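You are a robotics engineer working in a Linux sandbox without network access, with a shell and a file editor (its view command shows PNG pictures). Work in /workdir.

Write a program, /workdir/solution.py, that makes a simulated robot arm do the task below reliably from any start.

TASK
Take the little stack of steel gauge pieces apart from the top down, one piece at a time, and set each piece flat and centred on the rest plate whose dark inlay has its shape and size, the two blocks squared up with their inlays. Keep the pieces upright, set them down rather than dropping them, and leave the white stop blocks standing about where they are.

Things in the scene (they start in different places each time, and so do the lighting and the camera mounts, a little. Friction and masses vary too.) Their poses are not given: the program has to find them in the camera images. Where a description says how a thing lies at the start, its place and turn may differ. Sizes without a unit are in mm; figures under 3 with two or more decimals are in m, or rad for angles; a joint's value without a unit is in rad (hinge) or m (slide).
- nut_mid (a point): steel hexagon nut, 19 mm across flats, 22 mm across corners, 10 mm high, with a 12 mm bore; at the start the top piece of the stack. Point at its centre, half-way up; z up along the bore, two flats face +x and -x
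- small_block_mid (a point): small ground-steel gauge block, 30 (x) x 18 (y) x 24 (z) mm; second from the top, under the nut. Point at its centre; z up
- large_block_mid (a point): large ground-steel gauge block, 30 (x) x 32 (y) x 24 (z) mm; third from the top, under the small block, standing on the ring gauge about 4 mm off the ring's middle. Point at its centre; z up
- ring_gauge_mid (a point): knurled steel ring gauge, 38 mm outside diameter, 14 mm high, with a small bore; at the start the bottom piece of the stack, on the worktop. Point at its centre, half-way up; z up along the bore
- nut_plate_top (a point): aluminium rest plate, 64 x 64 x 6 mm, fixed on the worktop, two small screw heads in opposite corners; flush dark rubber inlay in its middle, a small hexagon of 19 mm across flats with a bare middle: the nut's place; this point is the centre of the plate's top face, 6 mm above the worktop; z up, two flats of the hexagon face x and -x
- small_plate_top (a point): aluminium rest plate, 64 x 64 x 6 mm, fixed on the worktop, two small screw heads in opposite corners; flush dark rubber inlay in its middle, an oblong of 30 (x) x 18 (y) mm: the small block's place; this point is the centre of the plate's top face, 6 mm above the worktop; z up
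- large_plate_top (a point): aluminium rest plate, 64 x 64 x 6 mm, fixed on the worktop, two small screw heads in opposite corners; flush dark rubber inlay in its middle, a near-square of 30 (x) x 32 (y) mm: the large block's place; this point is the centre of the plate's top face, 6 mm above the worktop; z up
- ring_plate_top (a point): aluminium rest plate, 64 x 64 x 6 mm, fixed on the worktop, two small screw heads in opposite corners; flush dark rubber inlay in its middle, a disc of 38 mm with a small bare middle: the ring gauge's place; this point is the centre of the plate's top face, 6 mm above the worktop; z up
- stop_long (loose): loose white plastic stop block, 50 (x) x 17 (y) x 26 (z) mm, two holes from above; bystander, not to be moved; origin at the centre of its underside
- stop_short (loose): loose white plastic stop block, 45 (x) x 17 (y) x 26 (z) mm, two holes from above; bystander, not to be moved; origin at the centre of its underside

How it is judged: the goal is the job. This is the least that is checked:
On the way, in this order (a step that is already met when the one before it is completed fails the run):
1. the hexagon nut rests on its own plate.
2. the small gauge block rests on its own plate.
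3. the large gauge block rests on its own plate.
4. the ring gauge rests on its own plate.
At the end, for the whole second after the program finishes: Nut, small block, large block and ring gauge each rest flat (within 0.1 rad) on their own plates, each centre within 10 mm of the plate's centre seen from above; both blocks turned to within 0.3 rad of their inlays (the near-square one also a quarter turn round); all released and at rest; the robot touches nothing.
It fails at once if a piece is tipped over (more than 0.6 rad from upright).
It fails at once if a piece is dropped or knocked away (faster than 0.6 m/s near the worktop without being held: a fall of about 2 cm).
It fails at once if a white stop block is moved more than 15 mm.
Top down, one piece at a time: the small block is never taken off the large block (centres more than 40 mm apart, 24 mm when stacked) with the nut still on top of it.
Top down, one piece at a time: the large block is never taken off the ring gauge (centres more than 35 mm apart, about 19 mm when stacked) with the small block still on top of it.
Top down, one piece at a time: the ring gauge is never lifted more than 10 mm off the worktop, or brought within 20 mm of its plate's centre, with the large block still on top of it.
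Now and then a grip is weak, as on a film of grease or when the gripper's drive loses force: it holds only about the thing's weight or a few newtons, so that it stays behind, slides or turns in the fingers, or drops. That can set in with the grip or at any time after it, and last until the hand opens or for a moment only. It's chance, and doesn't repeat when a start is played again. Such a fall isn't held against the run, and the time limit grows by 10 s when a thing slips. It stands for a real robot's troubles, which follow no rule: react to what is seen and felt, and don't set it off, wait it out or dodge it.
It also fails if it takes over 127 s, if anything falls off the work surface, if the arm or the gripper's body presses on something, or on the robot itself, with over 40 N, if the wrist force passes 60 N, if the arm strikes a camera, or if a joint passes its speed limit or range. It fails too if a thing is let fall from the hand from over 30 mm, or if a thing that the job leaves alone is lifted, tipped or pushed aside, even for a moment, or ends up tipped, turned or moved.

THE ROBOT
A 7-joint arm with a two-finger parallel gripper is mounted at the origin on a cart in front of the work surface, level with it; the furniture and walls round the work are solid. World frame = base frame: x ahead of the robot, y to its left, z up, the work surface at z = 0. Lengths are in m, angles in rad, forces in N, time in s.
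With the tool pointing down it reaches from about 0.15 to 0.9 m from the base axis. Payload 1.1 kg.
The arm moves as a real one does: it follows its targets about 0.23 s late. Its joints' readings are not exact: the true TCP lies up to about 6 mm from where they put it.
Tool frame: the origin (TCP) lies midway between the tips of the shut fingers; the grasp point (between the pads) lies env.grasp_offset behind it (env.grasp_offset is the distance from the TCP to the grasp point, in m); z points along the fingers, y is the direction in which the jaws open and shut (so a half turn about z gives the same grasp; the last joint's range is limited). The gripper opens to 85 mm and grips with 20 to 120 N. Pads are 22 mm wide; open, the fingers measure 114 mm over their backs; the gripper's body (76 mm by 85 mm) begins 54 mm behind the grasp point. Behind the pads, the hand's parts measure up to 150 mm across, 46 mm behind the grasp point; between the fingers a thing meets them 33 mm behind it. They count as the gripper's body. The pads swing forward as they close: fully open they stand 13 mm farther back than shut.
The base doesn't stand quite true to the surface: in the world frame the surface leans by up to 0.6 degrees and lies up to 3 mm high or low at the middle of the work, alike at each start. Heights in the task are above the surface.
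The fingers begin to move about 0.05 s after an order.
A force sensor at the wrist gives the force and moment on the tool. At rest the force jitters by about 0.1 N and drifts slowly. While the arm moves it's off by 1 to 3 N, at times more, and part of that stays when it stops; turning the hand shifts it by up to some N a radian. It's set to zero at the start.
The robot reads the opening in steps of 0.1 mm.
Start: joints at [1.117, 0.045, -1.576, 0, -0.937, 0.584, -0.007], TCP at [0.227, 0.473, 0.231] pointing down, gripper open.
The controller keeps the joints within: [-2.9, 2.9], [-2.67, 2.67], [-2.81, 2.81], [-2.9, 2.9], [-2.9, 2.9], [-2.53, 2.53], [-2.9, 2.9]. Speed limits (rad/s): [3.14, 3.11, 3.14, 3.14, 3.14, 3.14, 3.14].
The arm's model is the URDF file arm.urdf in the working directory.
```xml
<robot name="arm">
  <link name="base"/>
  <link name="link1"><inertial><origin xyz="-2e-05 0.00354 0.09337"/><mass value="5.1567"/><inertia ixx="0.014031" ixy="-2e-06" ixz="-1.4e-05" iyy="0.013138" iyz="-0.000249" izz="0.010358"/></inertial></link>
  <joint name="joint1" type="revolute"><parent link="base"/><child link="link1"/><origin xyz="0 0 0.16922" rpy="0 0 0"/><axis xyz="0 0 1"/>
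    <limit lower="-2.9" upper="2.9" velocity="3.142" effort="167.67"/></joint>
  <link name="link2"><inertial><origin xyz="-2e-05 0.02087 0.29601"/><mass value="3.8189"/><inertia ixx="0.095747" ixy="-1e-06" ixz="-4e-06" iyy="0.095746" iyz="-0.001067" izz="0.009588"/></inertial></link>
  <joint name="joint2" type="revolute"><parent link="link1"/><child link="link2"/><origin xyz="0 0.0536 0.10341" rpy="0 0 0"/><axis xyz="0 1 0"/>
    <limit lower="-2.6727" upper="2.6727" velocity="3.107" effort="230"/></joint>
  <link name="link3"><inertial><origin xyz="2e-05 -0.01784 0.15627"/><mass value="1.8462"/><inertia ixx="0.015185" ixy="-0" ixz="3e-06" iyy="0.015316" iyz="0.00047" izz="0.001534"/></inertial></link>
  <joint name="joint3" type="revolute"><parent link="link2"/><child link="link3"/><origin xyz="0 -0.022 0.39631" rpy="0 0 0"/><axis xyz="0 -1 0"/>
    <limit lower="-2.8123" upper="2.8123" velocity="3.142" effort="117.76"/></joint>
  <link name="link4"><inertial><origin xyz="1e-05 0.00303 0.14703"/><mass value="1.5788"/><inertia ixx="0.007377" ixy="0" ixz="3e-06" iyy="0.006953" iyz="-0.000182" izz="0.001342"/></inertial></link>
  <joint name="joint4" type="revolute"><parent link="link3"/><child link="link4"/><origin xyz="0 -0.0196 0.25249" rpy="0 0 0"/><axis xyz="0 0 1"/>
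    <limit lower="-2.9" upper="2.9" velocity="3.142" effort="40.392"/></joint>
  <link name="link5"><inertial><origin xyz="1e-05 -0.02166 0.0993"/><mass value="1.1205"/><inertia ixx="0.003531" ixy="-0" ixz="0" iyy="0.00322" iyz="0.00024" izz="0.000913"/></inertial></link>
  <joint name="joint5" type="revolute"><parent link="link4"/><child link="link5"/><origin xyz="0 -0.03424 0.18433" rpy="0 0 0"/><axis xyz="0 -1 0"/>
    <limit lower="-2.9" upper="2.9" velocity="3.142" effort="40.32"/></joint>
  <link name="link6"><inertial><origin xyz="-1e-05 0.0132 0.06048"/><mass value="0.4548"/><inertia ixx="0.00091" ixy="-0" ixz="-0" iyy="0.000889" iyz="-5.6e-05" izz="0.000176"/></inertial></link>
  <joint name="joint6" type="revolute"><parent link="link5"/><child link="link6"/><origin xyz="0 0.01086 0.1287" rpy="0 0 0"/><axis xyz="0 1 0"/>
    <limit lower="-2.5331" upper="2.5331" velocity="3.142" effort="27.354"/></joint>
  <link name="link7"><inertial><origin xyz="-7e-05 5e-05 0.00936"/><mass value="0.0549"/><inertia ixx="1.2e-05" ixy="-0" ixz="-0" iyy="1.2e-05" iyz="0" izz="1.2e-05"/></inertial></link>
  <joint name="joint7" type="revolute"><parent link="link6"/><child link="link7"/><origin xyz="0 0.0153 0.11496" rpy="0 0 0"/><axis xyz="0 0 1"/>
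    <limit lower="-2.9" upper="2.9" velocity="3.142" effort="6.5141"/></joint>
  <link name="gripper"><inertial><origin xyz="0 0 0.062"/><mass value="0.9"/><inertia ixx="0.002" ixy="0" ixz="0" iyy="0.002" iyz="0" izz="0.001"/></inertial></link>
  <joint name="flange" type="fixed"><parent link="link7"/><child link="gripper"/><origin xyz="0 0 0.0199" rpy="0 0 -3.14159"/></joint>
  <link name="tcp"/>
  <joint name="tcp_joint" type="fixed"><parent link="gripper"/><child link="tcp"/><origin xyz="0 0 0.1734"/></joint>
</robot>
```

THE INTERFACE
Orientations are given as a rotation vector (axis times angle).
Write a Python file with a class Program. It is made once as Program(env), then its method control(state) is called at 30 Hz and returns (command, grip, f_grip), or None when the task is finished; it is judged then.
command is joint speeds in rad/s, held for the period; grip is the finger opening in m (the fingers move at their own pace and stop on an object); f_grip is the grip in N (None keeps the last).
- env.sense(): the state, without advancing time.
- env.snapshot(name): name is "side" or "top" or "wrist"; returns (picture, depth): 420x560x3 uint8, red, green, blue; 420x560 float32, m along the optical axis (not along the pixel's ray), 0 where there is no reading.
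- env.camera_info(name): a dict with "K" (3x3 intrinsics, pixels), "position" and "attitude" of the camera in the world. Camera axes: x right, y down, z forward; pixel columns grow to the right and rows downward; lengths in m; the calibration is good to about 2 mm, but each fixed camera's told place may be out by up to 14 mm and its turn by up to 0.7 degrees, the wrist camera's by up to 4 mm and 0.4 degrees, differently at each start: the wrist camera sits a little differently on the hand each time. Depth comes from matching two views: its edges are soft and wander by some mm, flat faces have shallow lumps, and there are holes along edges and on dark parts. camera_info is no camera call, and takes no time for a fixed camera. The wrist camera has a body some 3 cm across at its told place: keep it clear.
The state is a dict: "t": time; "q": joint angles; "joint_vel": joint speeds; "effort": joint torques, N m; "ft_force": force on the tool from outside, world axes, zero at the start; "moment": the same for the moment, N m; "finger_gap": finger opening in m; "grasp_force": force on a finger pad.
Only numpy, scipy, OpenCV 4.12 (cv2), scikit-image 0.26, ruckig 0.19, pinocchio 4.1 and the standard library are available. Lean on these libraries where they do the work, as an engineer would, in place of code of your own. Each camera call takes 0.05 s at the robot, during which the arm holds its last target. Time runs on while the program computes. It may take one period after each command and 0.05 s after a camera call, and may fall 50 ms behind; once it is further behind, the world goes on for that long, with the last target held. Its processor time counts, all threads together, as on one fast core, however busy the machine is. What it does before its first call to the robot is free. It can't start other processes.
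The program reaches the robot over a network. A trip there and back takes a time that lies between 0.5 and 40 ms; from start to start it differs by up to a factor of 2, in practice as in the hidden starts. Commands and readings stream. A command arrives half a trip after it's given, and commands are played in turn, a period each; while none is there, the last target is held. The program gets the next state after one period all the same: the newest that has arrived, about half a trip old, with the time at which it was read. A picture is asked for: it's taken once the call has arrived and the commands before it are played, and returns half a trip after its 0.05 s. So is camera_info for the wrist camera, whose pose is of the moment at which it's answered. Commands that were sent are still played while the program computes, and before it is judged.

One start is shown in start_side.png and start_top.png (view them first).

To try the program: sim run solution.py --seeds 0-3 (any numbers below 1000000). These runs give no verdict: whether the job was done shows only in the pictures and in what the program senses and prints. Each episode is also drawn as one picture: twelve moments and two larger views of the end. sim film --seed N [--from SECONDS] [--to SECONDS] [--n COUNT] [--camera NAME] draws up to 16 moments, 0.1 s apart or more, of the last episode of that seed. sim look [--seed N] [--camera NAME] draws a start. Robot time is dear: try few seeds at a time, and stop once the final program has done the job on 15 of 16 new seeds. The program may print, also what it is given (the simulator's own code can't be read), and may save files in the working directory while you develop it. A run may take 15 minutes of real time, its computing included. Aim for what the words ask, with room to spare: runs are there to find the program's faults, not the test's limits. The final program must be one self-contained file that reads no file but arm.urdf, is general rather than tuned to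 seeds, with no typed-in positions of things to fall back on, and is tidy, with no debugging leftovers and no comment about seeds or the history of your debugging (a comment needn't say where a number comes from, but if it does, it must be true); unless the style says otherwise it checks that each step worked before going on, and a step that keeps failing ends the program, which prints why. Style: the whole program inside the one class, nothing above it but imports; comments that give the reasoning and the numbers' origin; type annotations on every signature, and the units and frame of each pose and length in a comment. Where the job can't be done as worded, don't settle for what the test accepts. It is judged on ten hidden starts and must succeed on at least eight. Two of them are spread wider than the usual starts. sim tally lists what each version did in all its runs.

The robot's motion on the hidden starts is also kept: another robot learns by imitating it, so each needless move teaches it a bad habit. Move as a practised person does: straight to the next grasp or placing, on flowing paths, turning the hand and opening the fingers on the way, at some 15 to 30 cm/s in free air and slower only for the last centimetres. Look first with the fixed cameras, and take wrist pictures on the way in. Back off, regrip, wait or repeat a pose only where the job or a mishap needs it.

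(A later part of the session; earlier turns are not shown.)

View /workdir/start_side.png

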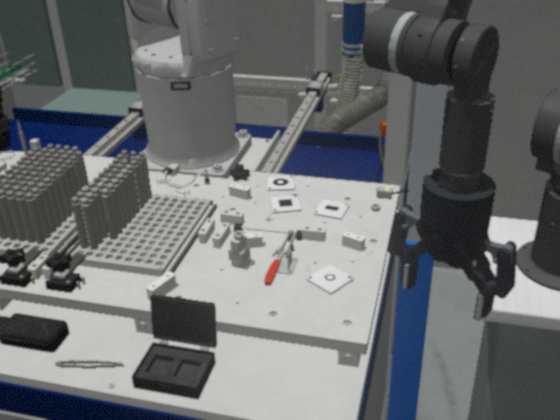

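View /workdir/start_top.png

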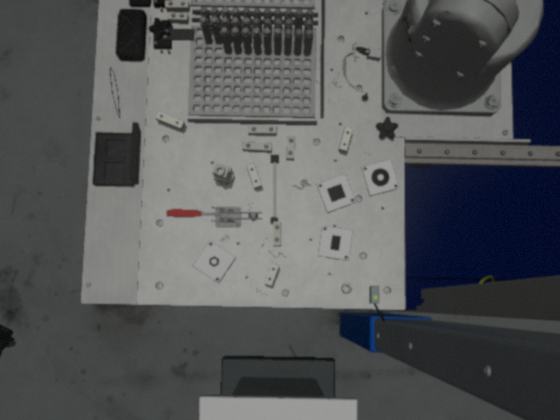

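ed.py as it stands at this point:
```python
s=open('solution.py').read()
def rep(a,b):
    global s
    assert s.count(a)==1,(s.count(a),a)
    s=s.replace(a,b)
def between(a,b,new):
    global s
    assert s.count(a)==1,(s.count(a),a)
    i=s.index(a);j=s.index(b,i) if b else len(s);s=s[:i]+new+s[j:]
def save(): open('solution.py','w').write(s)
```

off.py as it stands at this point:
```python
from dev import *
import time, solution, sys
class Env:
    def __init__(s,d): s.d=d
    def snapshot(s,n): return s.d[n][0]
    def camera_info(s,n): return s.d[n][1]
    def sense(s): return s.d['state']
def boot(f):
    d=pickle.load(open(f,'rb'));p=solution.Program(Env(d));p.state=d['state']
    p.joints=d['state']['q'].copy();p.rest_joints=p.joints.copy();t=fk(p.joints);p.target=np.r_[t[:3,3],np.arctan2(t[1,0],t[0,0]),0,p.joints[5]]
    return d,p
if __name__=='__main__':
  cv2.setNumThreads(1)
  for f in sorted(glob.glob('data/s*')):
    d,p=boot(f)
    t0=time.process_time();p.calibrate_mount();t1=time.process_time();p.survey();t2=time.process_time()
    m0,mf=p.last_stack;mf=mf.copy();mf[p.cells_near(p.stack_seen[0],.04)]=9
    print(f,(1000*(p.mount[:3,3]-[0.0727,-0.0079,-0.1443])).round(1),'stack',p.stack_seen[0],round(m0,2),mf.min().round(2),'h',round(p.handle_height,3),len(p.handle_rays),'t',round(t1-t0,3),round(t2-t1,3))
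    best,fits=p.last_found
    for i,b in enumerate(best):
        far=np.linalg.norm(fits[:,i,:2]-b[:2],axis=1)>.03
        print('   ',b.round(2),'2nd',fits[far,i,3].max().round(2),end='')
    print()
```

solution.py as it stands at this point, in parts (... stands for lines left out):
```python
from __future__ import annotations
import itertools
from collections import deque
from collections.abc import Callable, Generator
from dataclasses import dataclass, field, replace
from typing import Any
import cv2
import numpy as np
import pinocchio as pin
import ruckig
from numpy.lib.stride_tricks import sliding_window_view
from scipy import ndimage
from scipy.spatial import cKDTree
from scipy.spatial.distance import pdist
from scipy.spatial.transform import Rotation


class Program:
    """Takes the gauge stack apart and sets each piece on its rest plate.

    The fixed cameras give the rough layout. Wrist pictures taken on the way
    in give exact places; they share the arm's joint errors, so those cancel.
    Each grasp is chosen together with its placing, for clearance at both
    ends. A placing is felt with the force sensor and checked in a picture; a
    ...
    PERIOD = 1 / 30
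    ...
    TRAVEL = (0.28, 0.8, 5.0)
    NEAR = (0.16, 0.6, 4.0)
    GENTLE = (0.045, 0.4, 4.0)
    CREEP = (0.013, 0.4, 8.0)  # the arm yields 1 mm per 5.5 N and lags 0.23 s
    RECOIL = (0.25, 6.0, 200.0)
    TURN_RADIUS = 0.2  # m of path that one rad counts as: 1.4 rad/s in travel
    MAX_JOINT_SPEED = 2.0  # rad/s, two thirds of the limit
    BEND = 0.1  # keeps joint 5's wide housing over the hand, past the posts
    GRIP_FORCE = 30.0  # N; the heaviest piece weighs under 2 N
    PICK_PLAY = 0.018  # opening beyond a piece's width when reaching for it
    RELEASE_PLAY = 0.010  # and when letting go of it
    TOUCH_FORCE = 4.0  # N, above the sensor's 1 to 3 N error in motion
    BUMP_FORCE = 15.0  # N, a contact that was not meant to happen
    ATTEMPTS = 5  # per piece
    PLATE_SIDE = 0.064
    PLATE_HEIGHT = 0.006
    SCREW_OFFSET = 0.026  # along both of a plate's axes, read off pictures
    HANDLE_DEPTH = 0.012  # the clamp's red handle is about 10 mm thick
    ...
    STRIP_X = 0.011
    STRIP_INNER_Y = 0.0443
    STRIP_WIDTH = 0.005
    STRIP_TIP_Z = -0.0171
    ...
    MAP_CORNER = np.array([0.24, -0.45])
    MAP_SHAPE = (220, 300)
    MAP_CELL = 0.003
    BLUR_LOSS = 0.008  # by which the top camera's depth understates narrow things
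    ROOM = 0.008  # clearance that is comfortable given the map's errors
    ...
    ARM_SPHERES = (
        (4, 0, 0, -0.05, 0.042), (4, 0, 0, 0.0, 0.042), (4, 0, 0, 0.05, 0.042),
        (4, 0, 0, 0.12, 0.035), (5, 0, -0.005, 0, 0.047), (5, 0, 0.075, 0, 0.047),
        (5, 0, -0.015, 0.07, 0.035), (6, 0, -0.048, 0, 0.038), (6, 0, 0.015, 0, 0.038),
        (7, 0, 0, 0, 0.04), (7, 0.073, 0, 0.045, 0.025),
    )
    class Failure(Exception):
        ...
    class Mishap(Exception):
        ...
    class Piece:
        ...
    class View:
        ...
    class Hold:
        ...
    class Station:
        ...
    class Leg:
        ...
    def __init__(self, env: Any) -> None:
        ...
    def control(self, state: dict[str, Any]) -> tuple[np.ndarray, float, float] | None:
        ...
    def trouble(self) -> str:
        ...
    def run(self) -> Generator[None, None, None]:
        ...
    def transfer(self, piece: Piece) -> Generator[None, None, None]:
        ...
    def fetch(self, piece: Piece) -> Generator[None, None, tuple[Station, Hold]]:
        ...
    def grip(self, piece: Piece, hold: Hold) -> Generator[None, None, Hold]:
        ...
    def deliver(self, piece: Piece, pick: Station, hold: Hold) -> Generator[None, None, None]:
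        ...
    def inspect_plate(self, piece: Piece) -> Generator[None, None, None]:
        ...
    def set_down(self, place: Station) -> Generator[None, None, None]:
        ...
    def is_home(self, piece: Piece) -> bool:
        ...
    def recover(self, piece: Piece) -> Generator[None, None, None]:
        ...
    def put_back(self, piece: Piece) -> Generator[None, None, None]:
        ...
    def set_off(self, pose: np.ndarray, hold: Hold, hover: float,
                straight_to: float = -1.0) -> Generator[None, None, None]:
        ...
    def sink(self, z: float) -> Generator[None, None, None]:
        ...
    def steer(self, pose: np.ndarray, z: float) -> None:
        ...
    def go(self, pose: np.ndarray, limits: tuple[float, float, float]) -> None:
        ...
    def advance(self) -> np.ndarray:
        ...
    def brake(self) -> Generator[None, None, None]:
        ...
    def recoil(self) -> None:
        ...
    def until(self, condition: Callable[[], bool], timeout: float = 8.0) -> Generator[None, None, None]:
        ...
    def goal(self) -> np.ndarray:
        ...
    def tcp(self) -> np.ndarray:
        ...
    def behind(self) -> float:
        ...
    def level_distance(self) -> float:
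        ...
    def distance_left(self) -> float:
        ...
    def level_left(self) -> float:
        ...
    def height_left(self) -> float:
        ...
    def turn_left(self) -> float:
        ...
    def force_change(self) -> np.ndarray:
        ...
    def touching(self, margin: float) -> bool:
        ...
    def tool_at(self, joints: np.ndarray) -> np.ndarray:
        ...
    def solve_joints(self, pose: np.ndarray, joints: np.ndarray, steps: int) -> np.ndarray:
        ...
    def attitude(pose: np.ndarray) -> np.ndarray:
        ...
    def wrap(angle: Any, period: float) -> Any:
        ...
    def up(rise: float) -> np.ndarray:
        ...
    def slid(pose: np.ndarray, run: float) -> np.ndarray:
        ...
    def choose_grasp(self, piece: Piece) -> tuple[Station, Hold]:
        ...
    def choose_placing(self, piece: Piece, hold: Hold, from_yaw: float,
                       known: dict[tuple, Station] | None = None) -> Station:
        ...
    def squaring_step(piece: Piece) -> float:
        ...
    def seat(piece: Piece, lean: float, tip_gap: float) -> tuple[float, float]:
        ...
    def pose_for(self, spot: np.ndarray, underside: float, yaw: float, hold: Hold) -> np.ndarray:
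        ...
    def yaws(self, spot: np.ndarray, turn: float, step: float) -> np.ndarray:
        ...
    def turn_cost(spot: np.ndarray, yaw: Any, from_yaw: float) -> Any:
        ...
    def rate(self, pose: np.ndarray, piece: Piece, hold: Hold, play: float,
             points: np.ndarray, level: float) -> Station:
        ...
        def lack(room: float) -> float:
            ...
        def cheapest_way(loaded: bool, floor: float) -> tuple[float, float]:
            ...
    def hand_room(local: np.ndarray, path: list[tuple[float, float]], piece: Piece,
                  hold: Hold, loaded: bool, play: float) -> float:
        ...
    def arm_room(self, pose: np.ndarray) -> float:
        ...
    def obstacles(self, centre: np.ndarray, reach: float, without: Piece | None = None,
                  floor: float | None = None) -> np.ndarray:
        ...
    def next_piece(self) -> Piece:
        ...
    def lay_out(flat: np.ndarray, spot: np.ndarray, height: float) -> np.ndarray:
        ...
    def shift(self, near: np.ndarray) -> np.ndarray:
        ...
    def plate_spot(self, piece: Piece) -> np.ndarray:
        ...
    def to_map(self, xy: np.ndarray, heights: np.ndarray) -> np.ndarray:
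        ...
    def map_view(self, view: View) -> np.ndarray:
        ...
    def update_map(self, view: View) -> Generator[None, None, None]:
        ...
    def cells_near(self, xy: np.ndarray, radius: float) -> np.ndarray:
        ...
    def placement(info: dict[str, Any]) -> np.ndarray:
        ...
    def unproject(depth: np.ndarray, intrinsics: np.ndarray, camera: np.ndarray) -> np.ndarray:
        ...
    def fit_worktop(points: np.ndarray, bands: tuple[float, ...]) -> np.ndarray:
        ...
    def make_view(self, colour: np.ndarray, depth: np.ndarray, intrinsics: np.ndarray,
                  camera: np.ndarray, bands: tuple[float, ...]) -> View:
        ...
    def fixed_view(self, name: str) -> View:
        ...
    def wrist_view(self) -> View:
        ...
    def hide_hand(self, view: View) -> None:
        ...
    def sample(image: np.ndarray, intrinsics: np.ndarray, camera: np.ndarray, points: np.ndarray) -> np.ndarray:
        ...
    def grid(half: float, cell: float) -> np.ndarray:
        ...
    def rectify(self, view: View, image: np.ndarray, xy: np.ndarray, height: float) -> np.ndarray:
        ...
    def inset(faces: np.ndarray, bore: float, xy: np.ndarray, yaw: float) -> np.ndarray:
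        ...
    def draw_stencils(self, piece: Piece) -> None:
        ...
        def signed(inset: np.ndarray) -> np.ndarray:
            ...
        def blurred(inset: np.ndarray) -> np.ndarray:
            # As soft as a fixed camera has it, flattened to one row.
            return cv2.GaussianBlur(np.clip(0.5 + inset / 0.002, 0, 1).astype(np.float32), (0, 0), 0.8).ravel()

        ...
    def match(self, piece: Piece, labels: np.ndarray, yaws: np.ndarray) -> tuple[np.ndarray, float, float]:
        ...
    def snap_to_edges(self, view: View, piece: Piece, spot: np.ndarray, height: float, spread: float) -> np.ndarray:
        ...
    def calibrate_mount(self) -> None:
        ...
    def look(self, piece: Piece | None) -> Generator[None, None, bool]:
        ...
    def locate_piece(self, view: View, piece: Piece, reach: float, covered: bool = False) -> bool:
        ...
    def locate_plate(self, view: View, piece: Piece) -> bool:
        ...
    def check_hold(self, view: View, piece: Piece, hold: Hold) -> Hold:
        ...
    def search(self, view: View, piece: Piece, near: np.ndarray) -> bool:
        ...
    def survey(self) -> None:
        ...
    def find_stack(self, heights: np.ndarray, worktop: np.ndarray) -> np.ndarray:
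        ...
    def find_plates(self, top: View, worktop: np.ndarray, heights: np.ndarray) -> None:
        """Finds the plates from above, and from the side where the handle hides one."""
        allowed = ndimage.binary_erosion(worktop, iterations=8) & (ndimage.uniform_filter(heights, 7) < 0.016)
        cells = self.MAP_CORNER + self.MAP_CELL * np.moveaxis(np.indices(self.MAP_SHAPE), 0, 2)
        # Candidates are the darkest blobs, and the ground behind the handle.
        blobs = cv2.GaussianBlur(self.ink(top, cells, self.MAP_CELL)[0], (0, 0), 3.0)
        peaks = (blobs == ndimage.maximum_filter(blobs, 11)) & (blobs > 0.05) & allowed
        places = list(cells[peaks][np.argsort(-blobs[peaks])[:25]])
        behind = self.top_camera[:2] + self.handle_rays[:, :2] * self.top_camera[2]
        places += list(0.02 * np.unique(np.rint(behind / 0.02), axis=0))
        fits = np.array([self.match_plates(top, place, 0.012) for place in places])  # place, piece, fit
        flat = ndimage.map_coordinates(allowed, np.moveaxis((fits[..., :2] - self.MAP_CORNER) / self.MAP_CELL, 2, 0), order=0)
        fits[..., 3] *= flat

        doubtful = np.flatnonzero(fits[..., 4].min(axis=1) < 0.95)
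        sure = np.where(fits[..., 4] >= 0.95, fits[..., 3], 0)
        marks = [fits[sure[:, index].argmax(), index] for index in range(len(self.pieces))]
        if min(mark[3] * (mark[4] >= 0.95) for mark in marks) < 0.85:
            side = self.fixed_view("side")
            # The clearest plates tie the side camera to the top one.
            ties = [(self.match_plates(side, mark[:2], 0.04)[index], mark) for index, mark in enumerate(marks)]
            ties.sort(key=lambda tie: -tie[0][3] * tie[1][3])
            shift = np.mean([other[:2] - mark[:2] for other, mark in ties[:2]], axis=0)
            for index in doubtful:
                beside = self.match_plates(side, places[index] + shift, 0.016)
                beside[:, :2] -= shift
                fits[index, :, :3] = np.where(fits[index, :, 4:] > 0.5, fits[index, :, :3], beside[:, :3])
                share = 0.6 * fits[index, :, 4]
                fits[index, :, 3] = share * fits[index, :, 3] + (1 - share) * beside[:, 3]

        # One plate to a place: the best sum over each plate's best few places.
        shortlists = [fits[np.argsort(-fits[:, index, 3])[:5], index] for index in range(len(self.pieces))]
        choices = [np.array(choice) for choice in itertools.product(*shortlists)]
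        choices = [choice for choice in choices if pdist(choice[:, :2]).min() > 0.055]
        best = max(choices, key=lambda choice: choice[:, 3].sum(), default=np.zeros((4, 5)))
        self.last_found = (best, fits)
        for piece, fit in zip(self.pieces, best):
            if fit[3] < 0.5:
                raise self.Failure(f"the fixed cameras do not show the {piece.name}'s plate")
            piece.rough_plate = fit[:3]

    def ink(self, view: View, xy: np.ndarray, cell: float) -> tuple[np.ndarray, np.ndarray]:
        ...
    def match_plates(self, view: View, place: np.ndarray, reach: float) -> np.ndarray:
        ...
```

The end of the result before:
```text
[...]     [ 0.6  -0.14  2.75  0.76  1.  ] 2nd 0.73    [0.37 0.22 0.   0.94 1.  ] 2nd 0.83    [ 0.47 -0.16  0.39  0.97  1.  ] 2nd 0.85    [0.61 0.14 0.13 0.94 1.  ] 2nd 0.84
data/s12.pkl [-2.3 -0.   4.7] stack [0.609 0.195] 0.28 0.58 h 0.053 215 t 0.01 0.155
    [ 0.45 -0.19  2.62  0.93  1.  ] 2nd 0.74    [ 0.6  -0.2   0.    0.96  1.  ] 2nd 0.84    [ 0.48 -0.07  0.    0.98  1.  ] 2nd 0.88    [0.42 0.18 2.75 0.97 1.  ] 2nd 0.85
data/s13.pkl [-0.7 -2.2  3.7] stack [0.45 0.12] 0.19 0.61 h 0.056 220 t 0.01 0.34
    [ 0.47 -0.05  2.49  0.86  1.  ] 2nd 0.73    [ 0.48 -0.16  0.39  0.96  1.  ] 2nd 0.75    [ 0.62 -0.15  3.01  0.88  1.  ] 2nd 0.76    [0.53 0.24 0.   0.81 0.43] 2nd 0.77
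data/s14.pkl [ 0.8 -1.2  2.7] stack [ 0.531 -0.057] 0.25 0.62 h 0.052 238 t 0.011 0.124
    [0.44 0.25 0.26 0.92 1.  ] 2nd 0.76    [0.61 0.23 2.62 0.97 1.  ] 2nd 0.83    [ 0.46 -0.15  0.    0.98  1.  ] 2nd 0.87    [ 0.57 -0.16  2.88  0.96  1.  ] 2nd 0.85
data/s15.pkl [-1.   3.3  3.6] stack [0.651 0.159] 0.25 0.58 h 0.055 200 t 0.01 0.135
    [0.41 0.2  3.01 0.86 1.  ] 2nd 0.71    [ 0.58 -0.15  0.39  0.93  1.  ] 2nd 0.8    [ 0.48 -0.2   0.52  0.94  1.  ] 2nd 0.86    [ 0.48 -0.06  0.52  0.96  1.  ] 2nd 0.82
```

```bash
cd /workdir; python - <<'E'
from ed import *
between("    def ink(",None,'''    def flatten(self, view: View, xy: np.ndarray) -> tuple[np.ndarray, np.ndarray]:
        """Grey values on a grid at plate height, and 1 where the handle lets them show."""
        hidden = cv2.dilate(view.red.astype(np.uint8), np.ones((5, 5)))
        shown = (self.rectify(view, hidden, xy, self.PLATE_HEIGHT) < 0.5).astype(np.float32)
        return np.nan_to_num(self.rectify(view, view.grey, xy, self.PLATE_HEIGHT)), shown

    def match_plates(self, view: View, place: np.ndarray, reach: float) -> np.ndarray:
        """Each plate's best fit within `reach` of the xy `place`.

        Rows are (x, y, yaw, score up to 1, share of the inlay in view). The
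        score is a correlation coefficient over the part of the plate in view.
        """
        offsets = self.grid(reach, 0.002).reshape(-1, 2)
        grey, shown = self.flatten(view, place + self.grid(0.042 + reach, 0.002))
        size = self.grid(0.042, 0.002).shape[:2]
        grey, shown = (sliding_window_view(layer, size).reshape(len(offsets), -1)  # offset, pixel
                       for layer in (grey * shown / 255, shown))
        plate, screws = (self.pieces[0].stencils[name] for name in ("plate", "screws"))  # pixel, yaw
        count = shown @ plate + 1e-3
        mean = grey @ plate / count
        spread = grey ** 2 @ plate - count * mean ** 2
        rows = []
        for piece in self.pieces:
            inlay = piece.stencils["inlay"]
            stencil = (inlay + 0.7 * screws) * plate
            inked = shown @ stencil
            power = shown @ stencil ** 2 - inked ** 2 / count + 0.3
            overlap = mean * inked - grey @ stencil
            # The rubber takes most of the light; faint look-alikes score less.
            darkness = np.clip(overlap / power / (mean + 1e-3) / 0.4, 0, 1)
            scores = darkness * overlap / np.sqrt(np.maximum(spread, 1e-3) * power)
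            at, turn = np.unravel_index(scores.argmax(), scores.shape)
            rows.append([*(place + offsets[at]), turn * np.pi / inlay.shape[1], scores[at, turn],
                         shown[at] @ inlay[:, turn] / inlay[:, turn].sum()])
        return np.array(rows)
''')
rep("        blobs = cv2.GaussianBlur(self.ink(top, cells, self.MAP_CELL)[0], (0, 0), 3.0)\n","""        grey, shown = self.flatten(top, cells)
        ground = cv2.medianBlur(grey.astype(np.uint8), 15) + np.float32(1)
        blobs = cv2.GaussianBlur(np.clip(1 - grey / ground, 0, 1) * shown, (0, 0), 3.0)
""")
rep('''            "screws":''','''            "plate": np.array([self.inset(square, 0, wide, yaw) > 0.001 for yaw in plate_yaws], np.float32).reshape(24, -1).T,
            "screws":''')
rep("(0, 0), 0.8).ravel()","(0, 0), 1.05).ravel()")
save()
E
OMP_NUM_THREADS=1 OPENBLAS_NUM_THREADS=1 python off.py | grep -v '^data'
```

```text
    [ 0.59 -0.19  0.26  0.96  1.  ] 2nd 0.76    [0.63 0.22 2.49 0.98 1.  ] 2nd 0.83    [ 0.58 -0.08  2.75  0.97  1.  ] 2nd 0.84    [0.45 0.24 3.01 0.97 1.  ] 2nd 0.83
    [ 0.6  -0.16  3.01  0.96  1.  ] 2nd 0.84    [0.43 0.24 0.   0.98 1.  ] 2nd 0.82    [ 0.44 -0.14  0.    0.98  1.  ] 2nd 0.84    [ 0.52 -0.05  2.88  0.98  1.  ] 2nd 0.84
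    [ 0.47 -0.08  2.62  0.94  1.  ] 2nd 0.82    [ 0.63 -0.18  2.75  0.98  1.  ] 2nd 0.83    [0.43 0.11 0.13 0.99 1.  ] 2nd 0.85    [0.61 0.2  2.75 0.98 1.  ] 2nd 0.84
    [0.63 0.15 2.75 0.92 1.  ] 2nd 0.79    [0.42 0.2  0.   0.98 1.  ] 2nd 0.82    [ 0.48 -0.21  0.52  0.99  1.  ] 2nd 0.83    [ 0.45 -0.1   2.88  0.97  1.  ] 2nd 0.84
    [ 0.49 -0.18  2.75  0.94  1.  ] 2nd 0.79    [ 0.61 -0.14  0.    0.98  1.  ] 2nd 0.9    [0.53 0.22 3.01 0.99 0.58] 2nd 0.85    [0.41 0.19 0.13 0.98 1.  ] 2nd 0.84
    [ 0.47 -0.12  2.62  0.93  1.  ] 2nd 0.77    [0.57 0.21 2.88 0.98 1.  ] 2nd 0.83    [ 0.56 -0.06  0.39  0.98  1.  ] 2nd 0.85    [ 0.55 -0.2   2.62  0.98  1.  ] 2nd 0.82
    [ 0.58 -0.16  2.88  0.93  1.  ] 2nd 0.77    [ 0.48 -0.14  0.39  0.99  1.  ] 2nd 0.84    [ 0.57 -0.05  0.39  0.97  1.  ] 2nd 0.85    [0.57 0.22 3.01 0.98 1.  ] 2nd 0.84
    [ 0.58 -0.07  0.39  0.93  1.  ] 2nd 0.87    [ 0.56 -0.18  2.88  0.98  1.  ] 2nd 0.82    [0.41 0.14 0.13 0.98 1.  ] 2nd 0.83    [ 0.47 -0.09  0.65  0.97  1.  ] 2nd 0.84
    [0.64 0.21 3.01 0.97 1.  ] 2nd 0.87    [ 0.46 -0.2   2.88  0.99  1.  ] 2nd 0.83    [ 0.58 -0.2   3.01  0.99  1.  ] 2nd 0.84    [ 0.54 -0.09  0.13  0.98  1.  ] 2nd 0.84
    [ 0.44 -0.07  0.52  0.92  1.  ] 2nd 0.86    [ 0.65 -0.12  2.62  0.97  1.  ] 2nd 0.83    [ 0.5  -0.18  0.39  0.98  1.  ] 2nd 0.85    [0.44 0.2  0.26 0.98 1.  ] 2nd 0.83
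    [ 0.52 -0.19  0.39  0.94  1.  ] 2nd 0.77    [0.57 0.23 2.88 0.97 1.  ] 2nd 0.82    [0.4  0.13 0.52 0.98 1.  ] 2nd 0.85    [ 0.45 -0.12  0.52  0.98  1.  ] 2nd 0.84
    [ 0.61 -0.14  2.75  0.92  1.  ] 2nd 0.78    [0.37 0.22 0.   0.98 1.  ] 2nd 0.83    [ 0.47 -0.16  0.39  0.98  1.  ] 2nd 0.83    [0.61 0.15 0.   0.97 1.  ] 2nd 0.83
    [ 0.45 -0.19  2.62  0.95  1.  ] 2nd 0.85    [ 0.6  -0.2   0.    0.97  1.  ] 2nd 0.83    [ 0.48 -0.07  0.    0.98  1.  ] 2nd 0.85    [0.42 0.18 2.75 0.98 1.  ] 2nd 0.83
    [ 0.47 -0.05  2.49  0.94  1.  ] 2nd 0.78    [ 0.48 -0.16  0.39  0.99  1.  ] 2nd 0.81    [ 0.62 -0.15  3.01  0.98  1.  ] 2nd 0.86    [0.53 0.24 0.   0.97 0.45] 2nd 0.84
    [0.44 0.25 0.26 0.92 1.  ] 2nd 0.85    [0.61 0.23 2.62 0.98 1.  ] 2nd 0.83    [ 0.46 -0.15  0.    0.98  1.  ] 2nd 0.85    [ 0.57 -0.16  2.88  0.98  1.  ] 2nd 0.83
    [0.41 0.2  3.01 0.94 1.  ] 2nd 0.85    [ 0.58 -0.15  0.39  0.98  1.  ] 2nd 0.82    [ 0.48 -0.2   0.52  0.98  1.  ] 2nd 0.85    [ 0.48 -0.06  0.52  0.99  1.  ] 2nd 0.85
```

```bash
cd /workdir; cat > plan.py <<'E'
from off import *
cv2.setNumThreads(1)
for f in sorted(glob.glob('data/s*')):
    d,p=boot(f);p.calibrate_mount();p.survey();print(f,end=' ')
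    for pc in p.pieces:
        pc.spot[2]=.5;t0=time.process_time()
        try: pick,hold=p.choose_grasp(pc)
        except Exception as e: print('FAIL',e);continue
        t1=time.process_time();pl=p.choose_placing(pc,hold,pick.pose[3])
        print(f"| y{pick.pose[3]:.1f}>{pl.pose[3]:.1f} l{hold.lean} a{hold.above*1e3:.0f} c{pick.cost:.1f},{pl.cost:.1f} s{pl.loaded_slide},{pl.empty_slide} arm{p.arm_room(pick.pose)*1e3:.0f},{p.arm_room(pl.pose)*1e3:.0f} {1e3*(t1-t0):.0f}ms",end=' ')
        pc.spot=p.plate_spot(pc);pc.base=.006;pc.placed=True;p.target=pl.pose
    print()
E
OMP_NUM_THREADS=1 OPENBLAS_NUM_THREADS=1 python plan.py
cat > mk.sh <<'E'
sed 's/^class Program:/class Base:/' solution.py > devrun.py; cat rec.py >> devrun.py
E
cat > rec.py <<'E'

import pickle, time
class Program(Base):
    def __init__(s, env):
        super().__init__(env); s.log=[]; s.shots=[]; s.slow=[]
        snap=env.snapshot
        class E:
            sense=env.sense; camera_info=env.camera_info
            def snapshot(n):
                b=env.sense(); r=snap(n); s.shots.append(dict(name=n,pic=r,b=b,a=env.sense(),held=s.held_width)); return r
        s.env=E
    def P(s,*a): print(f"{s.state['t']:.2f}",*[np.round(x,4) if isinstance(x,(np.ndarray,float)) else x for x in a])
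    def locate_piece(s,view,piece,reach,covered=False):
        old=piece.spot.copy(); r=super().locate_piece(view,piece,reach,covered)
        s.shots[-1].setdefault('loc',[]).append((piece.name,piece.spot.copy(),piece.base+piece.tall,r,old))
        s.P('piece',piece.name,r,piece.spot,'d',((piece.spot-old)*[1e3,1e3,1]).round(2),np.round(s.last_fit,2),'lev',piece.level, *(['ERR',((piece.spot-piece.plate)*[1e3,1e3,1]).round(2)] if piece.plate is not None and piece.base<.01 and piece.base>0 else [])); return r
    def locate_plate(s,view,piece):
        old=s.plate_spot(piece).copy(); s.last_fit=None; r=super().locate_plate(view,piece)
        if r: s.shots[-1].setdefault('loc',[]).append((piece.name,piece.plate.copy(),.006,r,old))
        if r or (s.last_fit and s.last_fit[0]>.4 and s.last_fit[1]<.6): s.P(' plate',piece.name,r,'d',((s.plate_spot(piece)-old)*[1e3,1e3,1]).round(2),np.round(s.last_fit,2),'lev',piece.plate_level)
        return r
    def check_hold(s,view,piece,hold):
        s.last_hold=None; r=super().check_hold(view,piece,hold); s.P('hold',s.last_hold and (round(s.last_hold[0],2),(s.last_hold[1]*1e3).round(1),int(s.last_hold[2]))); return r
    def grip(s,piece,hold):
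        r=yield from super().grip(piece,hold); s.P('GRIP',piece.name,s.held_width,'lean',r.lean,'yaw',float(s.target[3]),'off',((s.tcp()-s.target[:3])*1e3).round(1),s.force_change().round(1)); return r
    def set_down(s,place):
        yield from super().set_down(place); s.P('DOWN',((s.tcp()-place.pose[:3])*1e3).round(1),'yaw',float(place.pose[3]),'cost',round(float(place.cost),2),place.loaded_slide,place.empty_slide)
    def wrist_view(s):
        v=super().wrist_view(); s.shots[-1].update(cam=v.camera,K=v.intrinsics,plane=v.plane); return v
    def control(s,st):
        t=time.process_time()
        try: c=super().control(st)
        except Exception:
            import traceback; print(traceback.format_exc()); c=None
        t=time.process_time()-t
        if t>.08: s.slow.append((round(st['t'],1),round(t,2)))
        s.log.append((st,s.target.copy(),s.opening,t))
        if c is None:
            print('slow',s.slow)
            pickle.dump(dict(log=s.log,shots=s.shots,mount=s.mount,fine=s.fine,rough=s.rough),open(f"data/r{int(s.env.camera_info('top')['position'][0]*1e5)}.pkl",'wb'))
            print('saved',int(s.env.camera_info('top')['position'][0]*1e5))
        return c
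E
```

```text
data/s00.pkl | y1.0>1.0 l0.0 a2 c0.0,0.1 s0.0,0.0 arm43,72 8ms | y0.5>-0.7 l0.0 a4 c0.0,0.7 s0.0,0.0 arm30,240 8ms | y-1.1>-2.0 l0.0 a4 c0.0,0.7 s0.0,0.0 arm43,130 12ms | y-1.3>-1.3 l0.0 a2 c0.0,0.3 s0.0,0.0 arm44,311 26ms 
data/s01.pkl | y1.0>1.0 l0.0 a2 c0.0,0.1 s0.0,0.0 arm258,96 6ms | y0.5>-0.0 l0.0 a4 c0.0,0.3 s0.0,0.0 arm249,287 7ms | y0.5>0.0 l0.0 a4 c0.0,0.3 s0.0,0.0 arm240,65 6ms | y-0.0>-0.0 l0.0 a2 c0.0,0.0 s0.0,0.0 arm235,129 7ms 
data/s02.pkl | y1.0>1.0 l0.0 a2 c0.0,0.1 s0.0,0.0 arm166,114 9ms | y0.5>-0.4 l0.0 a4 c0.0,0.4 s0.0,0.0 arm166,95 6ms | y0.5>0.1 l0.0 a4 c0.0,0.2 s0.0,0.0 arm167,236 11ms | y0.2>0.2 l0.0 a2 c0.0,0.0 s0.0,0.0 arm168,259 6ms 
data/s03.pkl | y1.0>0.5 l0.0 a2 c0.0,0.6 s0.0,0.0 arm111,220 17ms | y0.5>-0.0 l0.0 a4 c0.0,0.3 s0.0,0.0 arm112,299 6ms | y0.5>0.5 l0.0 a4 c0.0,0.1 s0.0,0.0 arm114,50 6ms | y0.5>0.5 l0.0 a2 c0.0,0.0 s0.0,0.0 arm115,91 6ms 
data/s04.pkl | y1.0>1.0 l0.0 a2 c0.0,0.2 s0.0,0.0 arm148,57 7ms | y0.5>-0.0 l0.0 a4 c0.0,0.3 s0.0,0.0 arm147,100 6ms | y0.5>-0.1 l0.0 a4 c0.0,9.9 s0.03,0.0 arm148,306 38ms | y-0.0>-0.0 l0.0 a2 c0.0,0.0 s0.0,0.0 arm148,270 7ms 
data/s05.pkl | y1.0>1.0 l0.0 a2 c0.0,0.1 s0.0,0.0 arm217,96 7ms | y0.5>-0.3 l0.0 a4 c0.0,0.4 s0.0,0.0 arm217,281 6ms | y0.5>0.4 l0.0 a4 c0.0,0.1 s0.0,0.0 arm218,147 6ms FAIL no room for the hand to move the ring gauge

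data/s06.pkl | y1.0>1.0 l0.0 a2 c0.0,0.1 s0.0,0.0 arm300,95 6ms | y0.5>0.4 l0.0 a4 c0.0,0.1 s0.0,0.0 arm301,86 6ms | y0.5>0.4 l0.0 a4 c0.0,0.1 s0.0,0.0 arm304,163 6ms FAIL no room for the hand to move the ring gauge

data/s07.pkl | y1.0>1.0 l0.0 a2 c0.0,0.1 s0.0,0.0 arm272,143 6ms | y0.5>-0.3 l0.0 a4 c0.0,0.4 s0.0,0.0 arm263,74 6ms | y0.5>0.1 l0.0 a4 c0.0,0.2 s0.0,0.0 arm255,256 10ms | y0.2>1.0 l0.0 a2 c0.0,9.9 s0.0,0.0 arm250,113 107ms 
data/s08.pkl | y1.0>1.0 l0.0 a2 c0.0,0.0 s0.0,0.0 arm278,234 7ms | y0.5>-0.3 l0.0 a4 c0.0,0.4 s0.0,0.0 arm279,44 6ms | y0.5>-0.1 l0.0 a4 c0.0,0.3 s0.0,0.0 arm281,82 10ms | y-0.0>-0.0 l0.0 a2 c0.0,0.0 s0.0,0.0 arm283,137 6ms 
data/s09.pkl | y1.0>1.0 l0.0 a2 c0.0,0.1 s0.0,0.0 arm224,87 7ms FAIL no room for the hand to move the small block
FAIL no room for the hand to move the large block
FAIL no room for the hand to move the ring gauge

data/s10.pkl | y1.0>1.0 l0.0 a2 c0.0,0.2 s0.0,0.0 arm139,57 7ms | y0.5>-0.3 l0.0 a4 c0.0,0.4 s0.0,0.0 arm139,318 6ms | y0.5>0.5 l0.0 a4 c0.0,0.0 s0.0,0.0 arm140,241 6ms | y0.5>0.5 l0.0 a2 c0.0,0.0 s0.0,0.0 arm141,71 6ms 
data/s11.pkl | y1.0>1.0 l0.0 a2 c0.0,0.1 s0.0,0.0 arm99,112 7ms | y0.5>0.0 l0.0 a4 c0.0,0.3 s0.0,0.0 arm101,291 6ms | y0.5>0.4 l0.0 a4 c0.0,0.1 s0.0,0.0 arm102,76 6ms | y0.2>0.2 l0.0 a2 c0.0,0.0 s0.0,0.0 arm109,218 12ms 
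data/s12.pkl | y1.0>1.0 l0.0 a2 c0.0,0.2 s0.0,0.0 arm271,35 7ms FAIL no room for the hand to move the small block
FAIL no room for the hand to move the large block
FAIL no room for the hand to move the ring gauge

data/s13.pkl | y1.0>1.0 l0.0 a2 c0.0,0.1 s0.0,0.0 arm231,125 7ms | y0.5>0.4 l0.0 a4 c0.0,0.1 s0.0,0.0 arm232,66 6ms FAIL no room for the hand to move the large block
FAIL no room for the hand to move the ring gauge

data/s14.pkl | y1.0>1.0 l0.0 a2 c0.0,0.0 s0.0,0.0 arm134,306 7ms FAIL no room for the hand to move the small block
FAIL no room for the hand to move the large block
FAIL no room for the hand to move the ring gauge

data/s15.pkl | y1.0>2.1 l0.0 a2 c0.0,2.1 s0.03,0.0 arm224,282 43ms | y2.1>2.0 l0.0 a4 c0.0,0.7 s0.0,0.0 arm174,94 10ms | y0.5>0.5 l0.0 a4 c0.0,0.1 s0.0,0.0 arm204,42 9ms | y0.5>0.5 l0.0 a2 c0.0,0.0 s0.0,0.0 arm198,126 7ms
```

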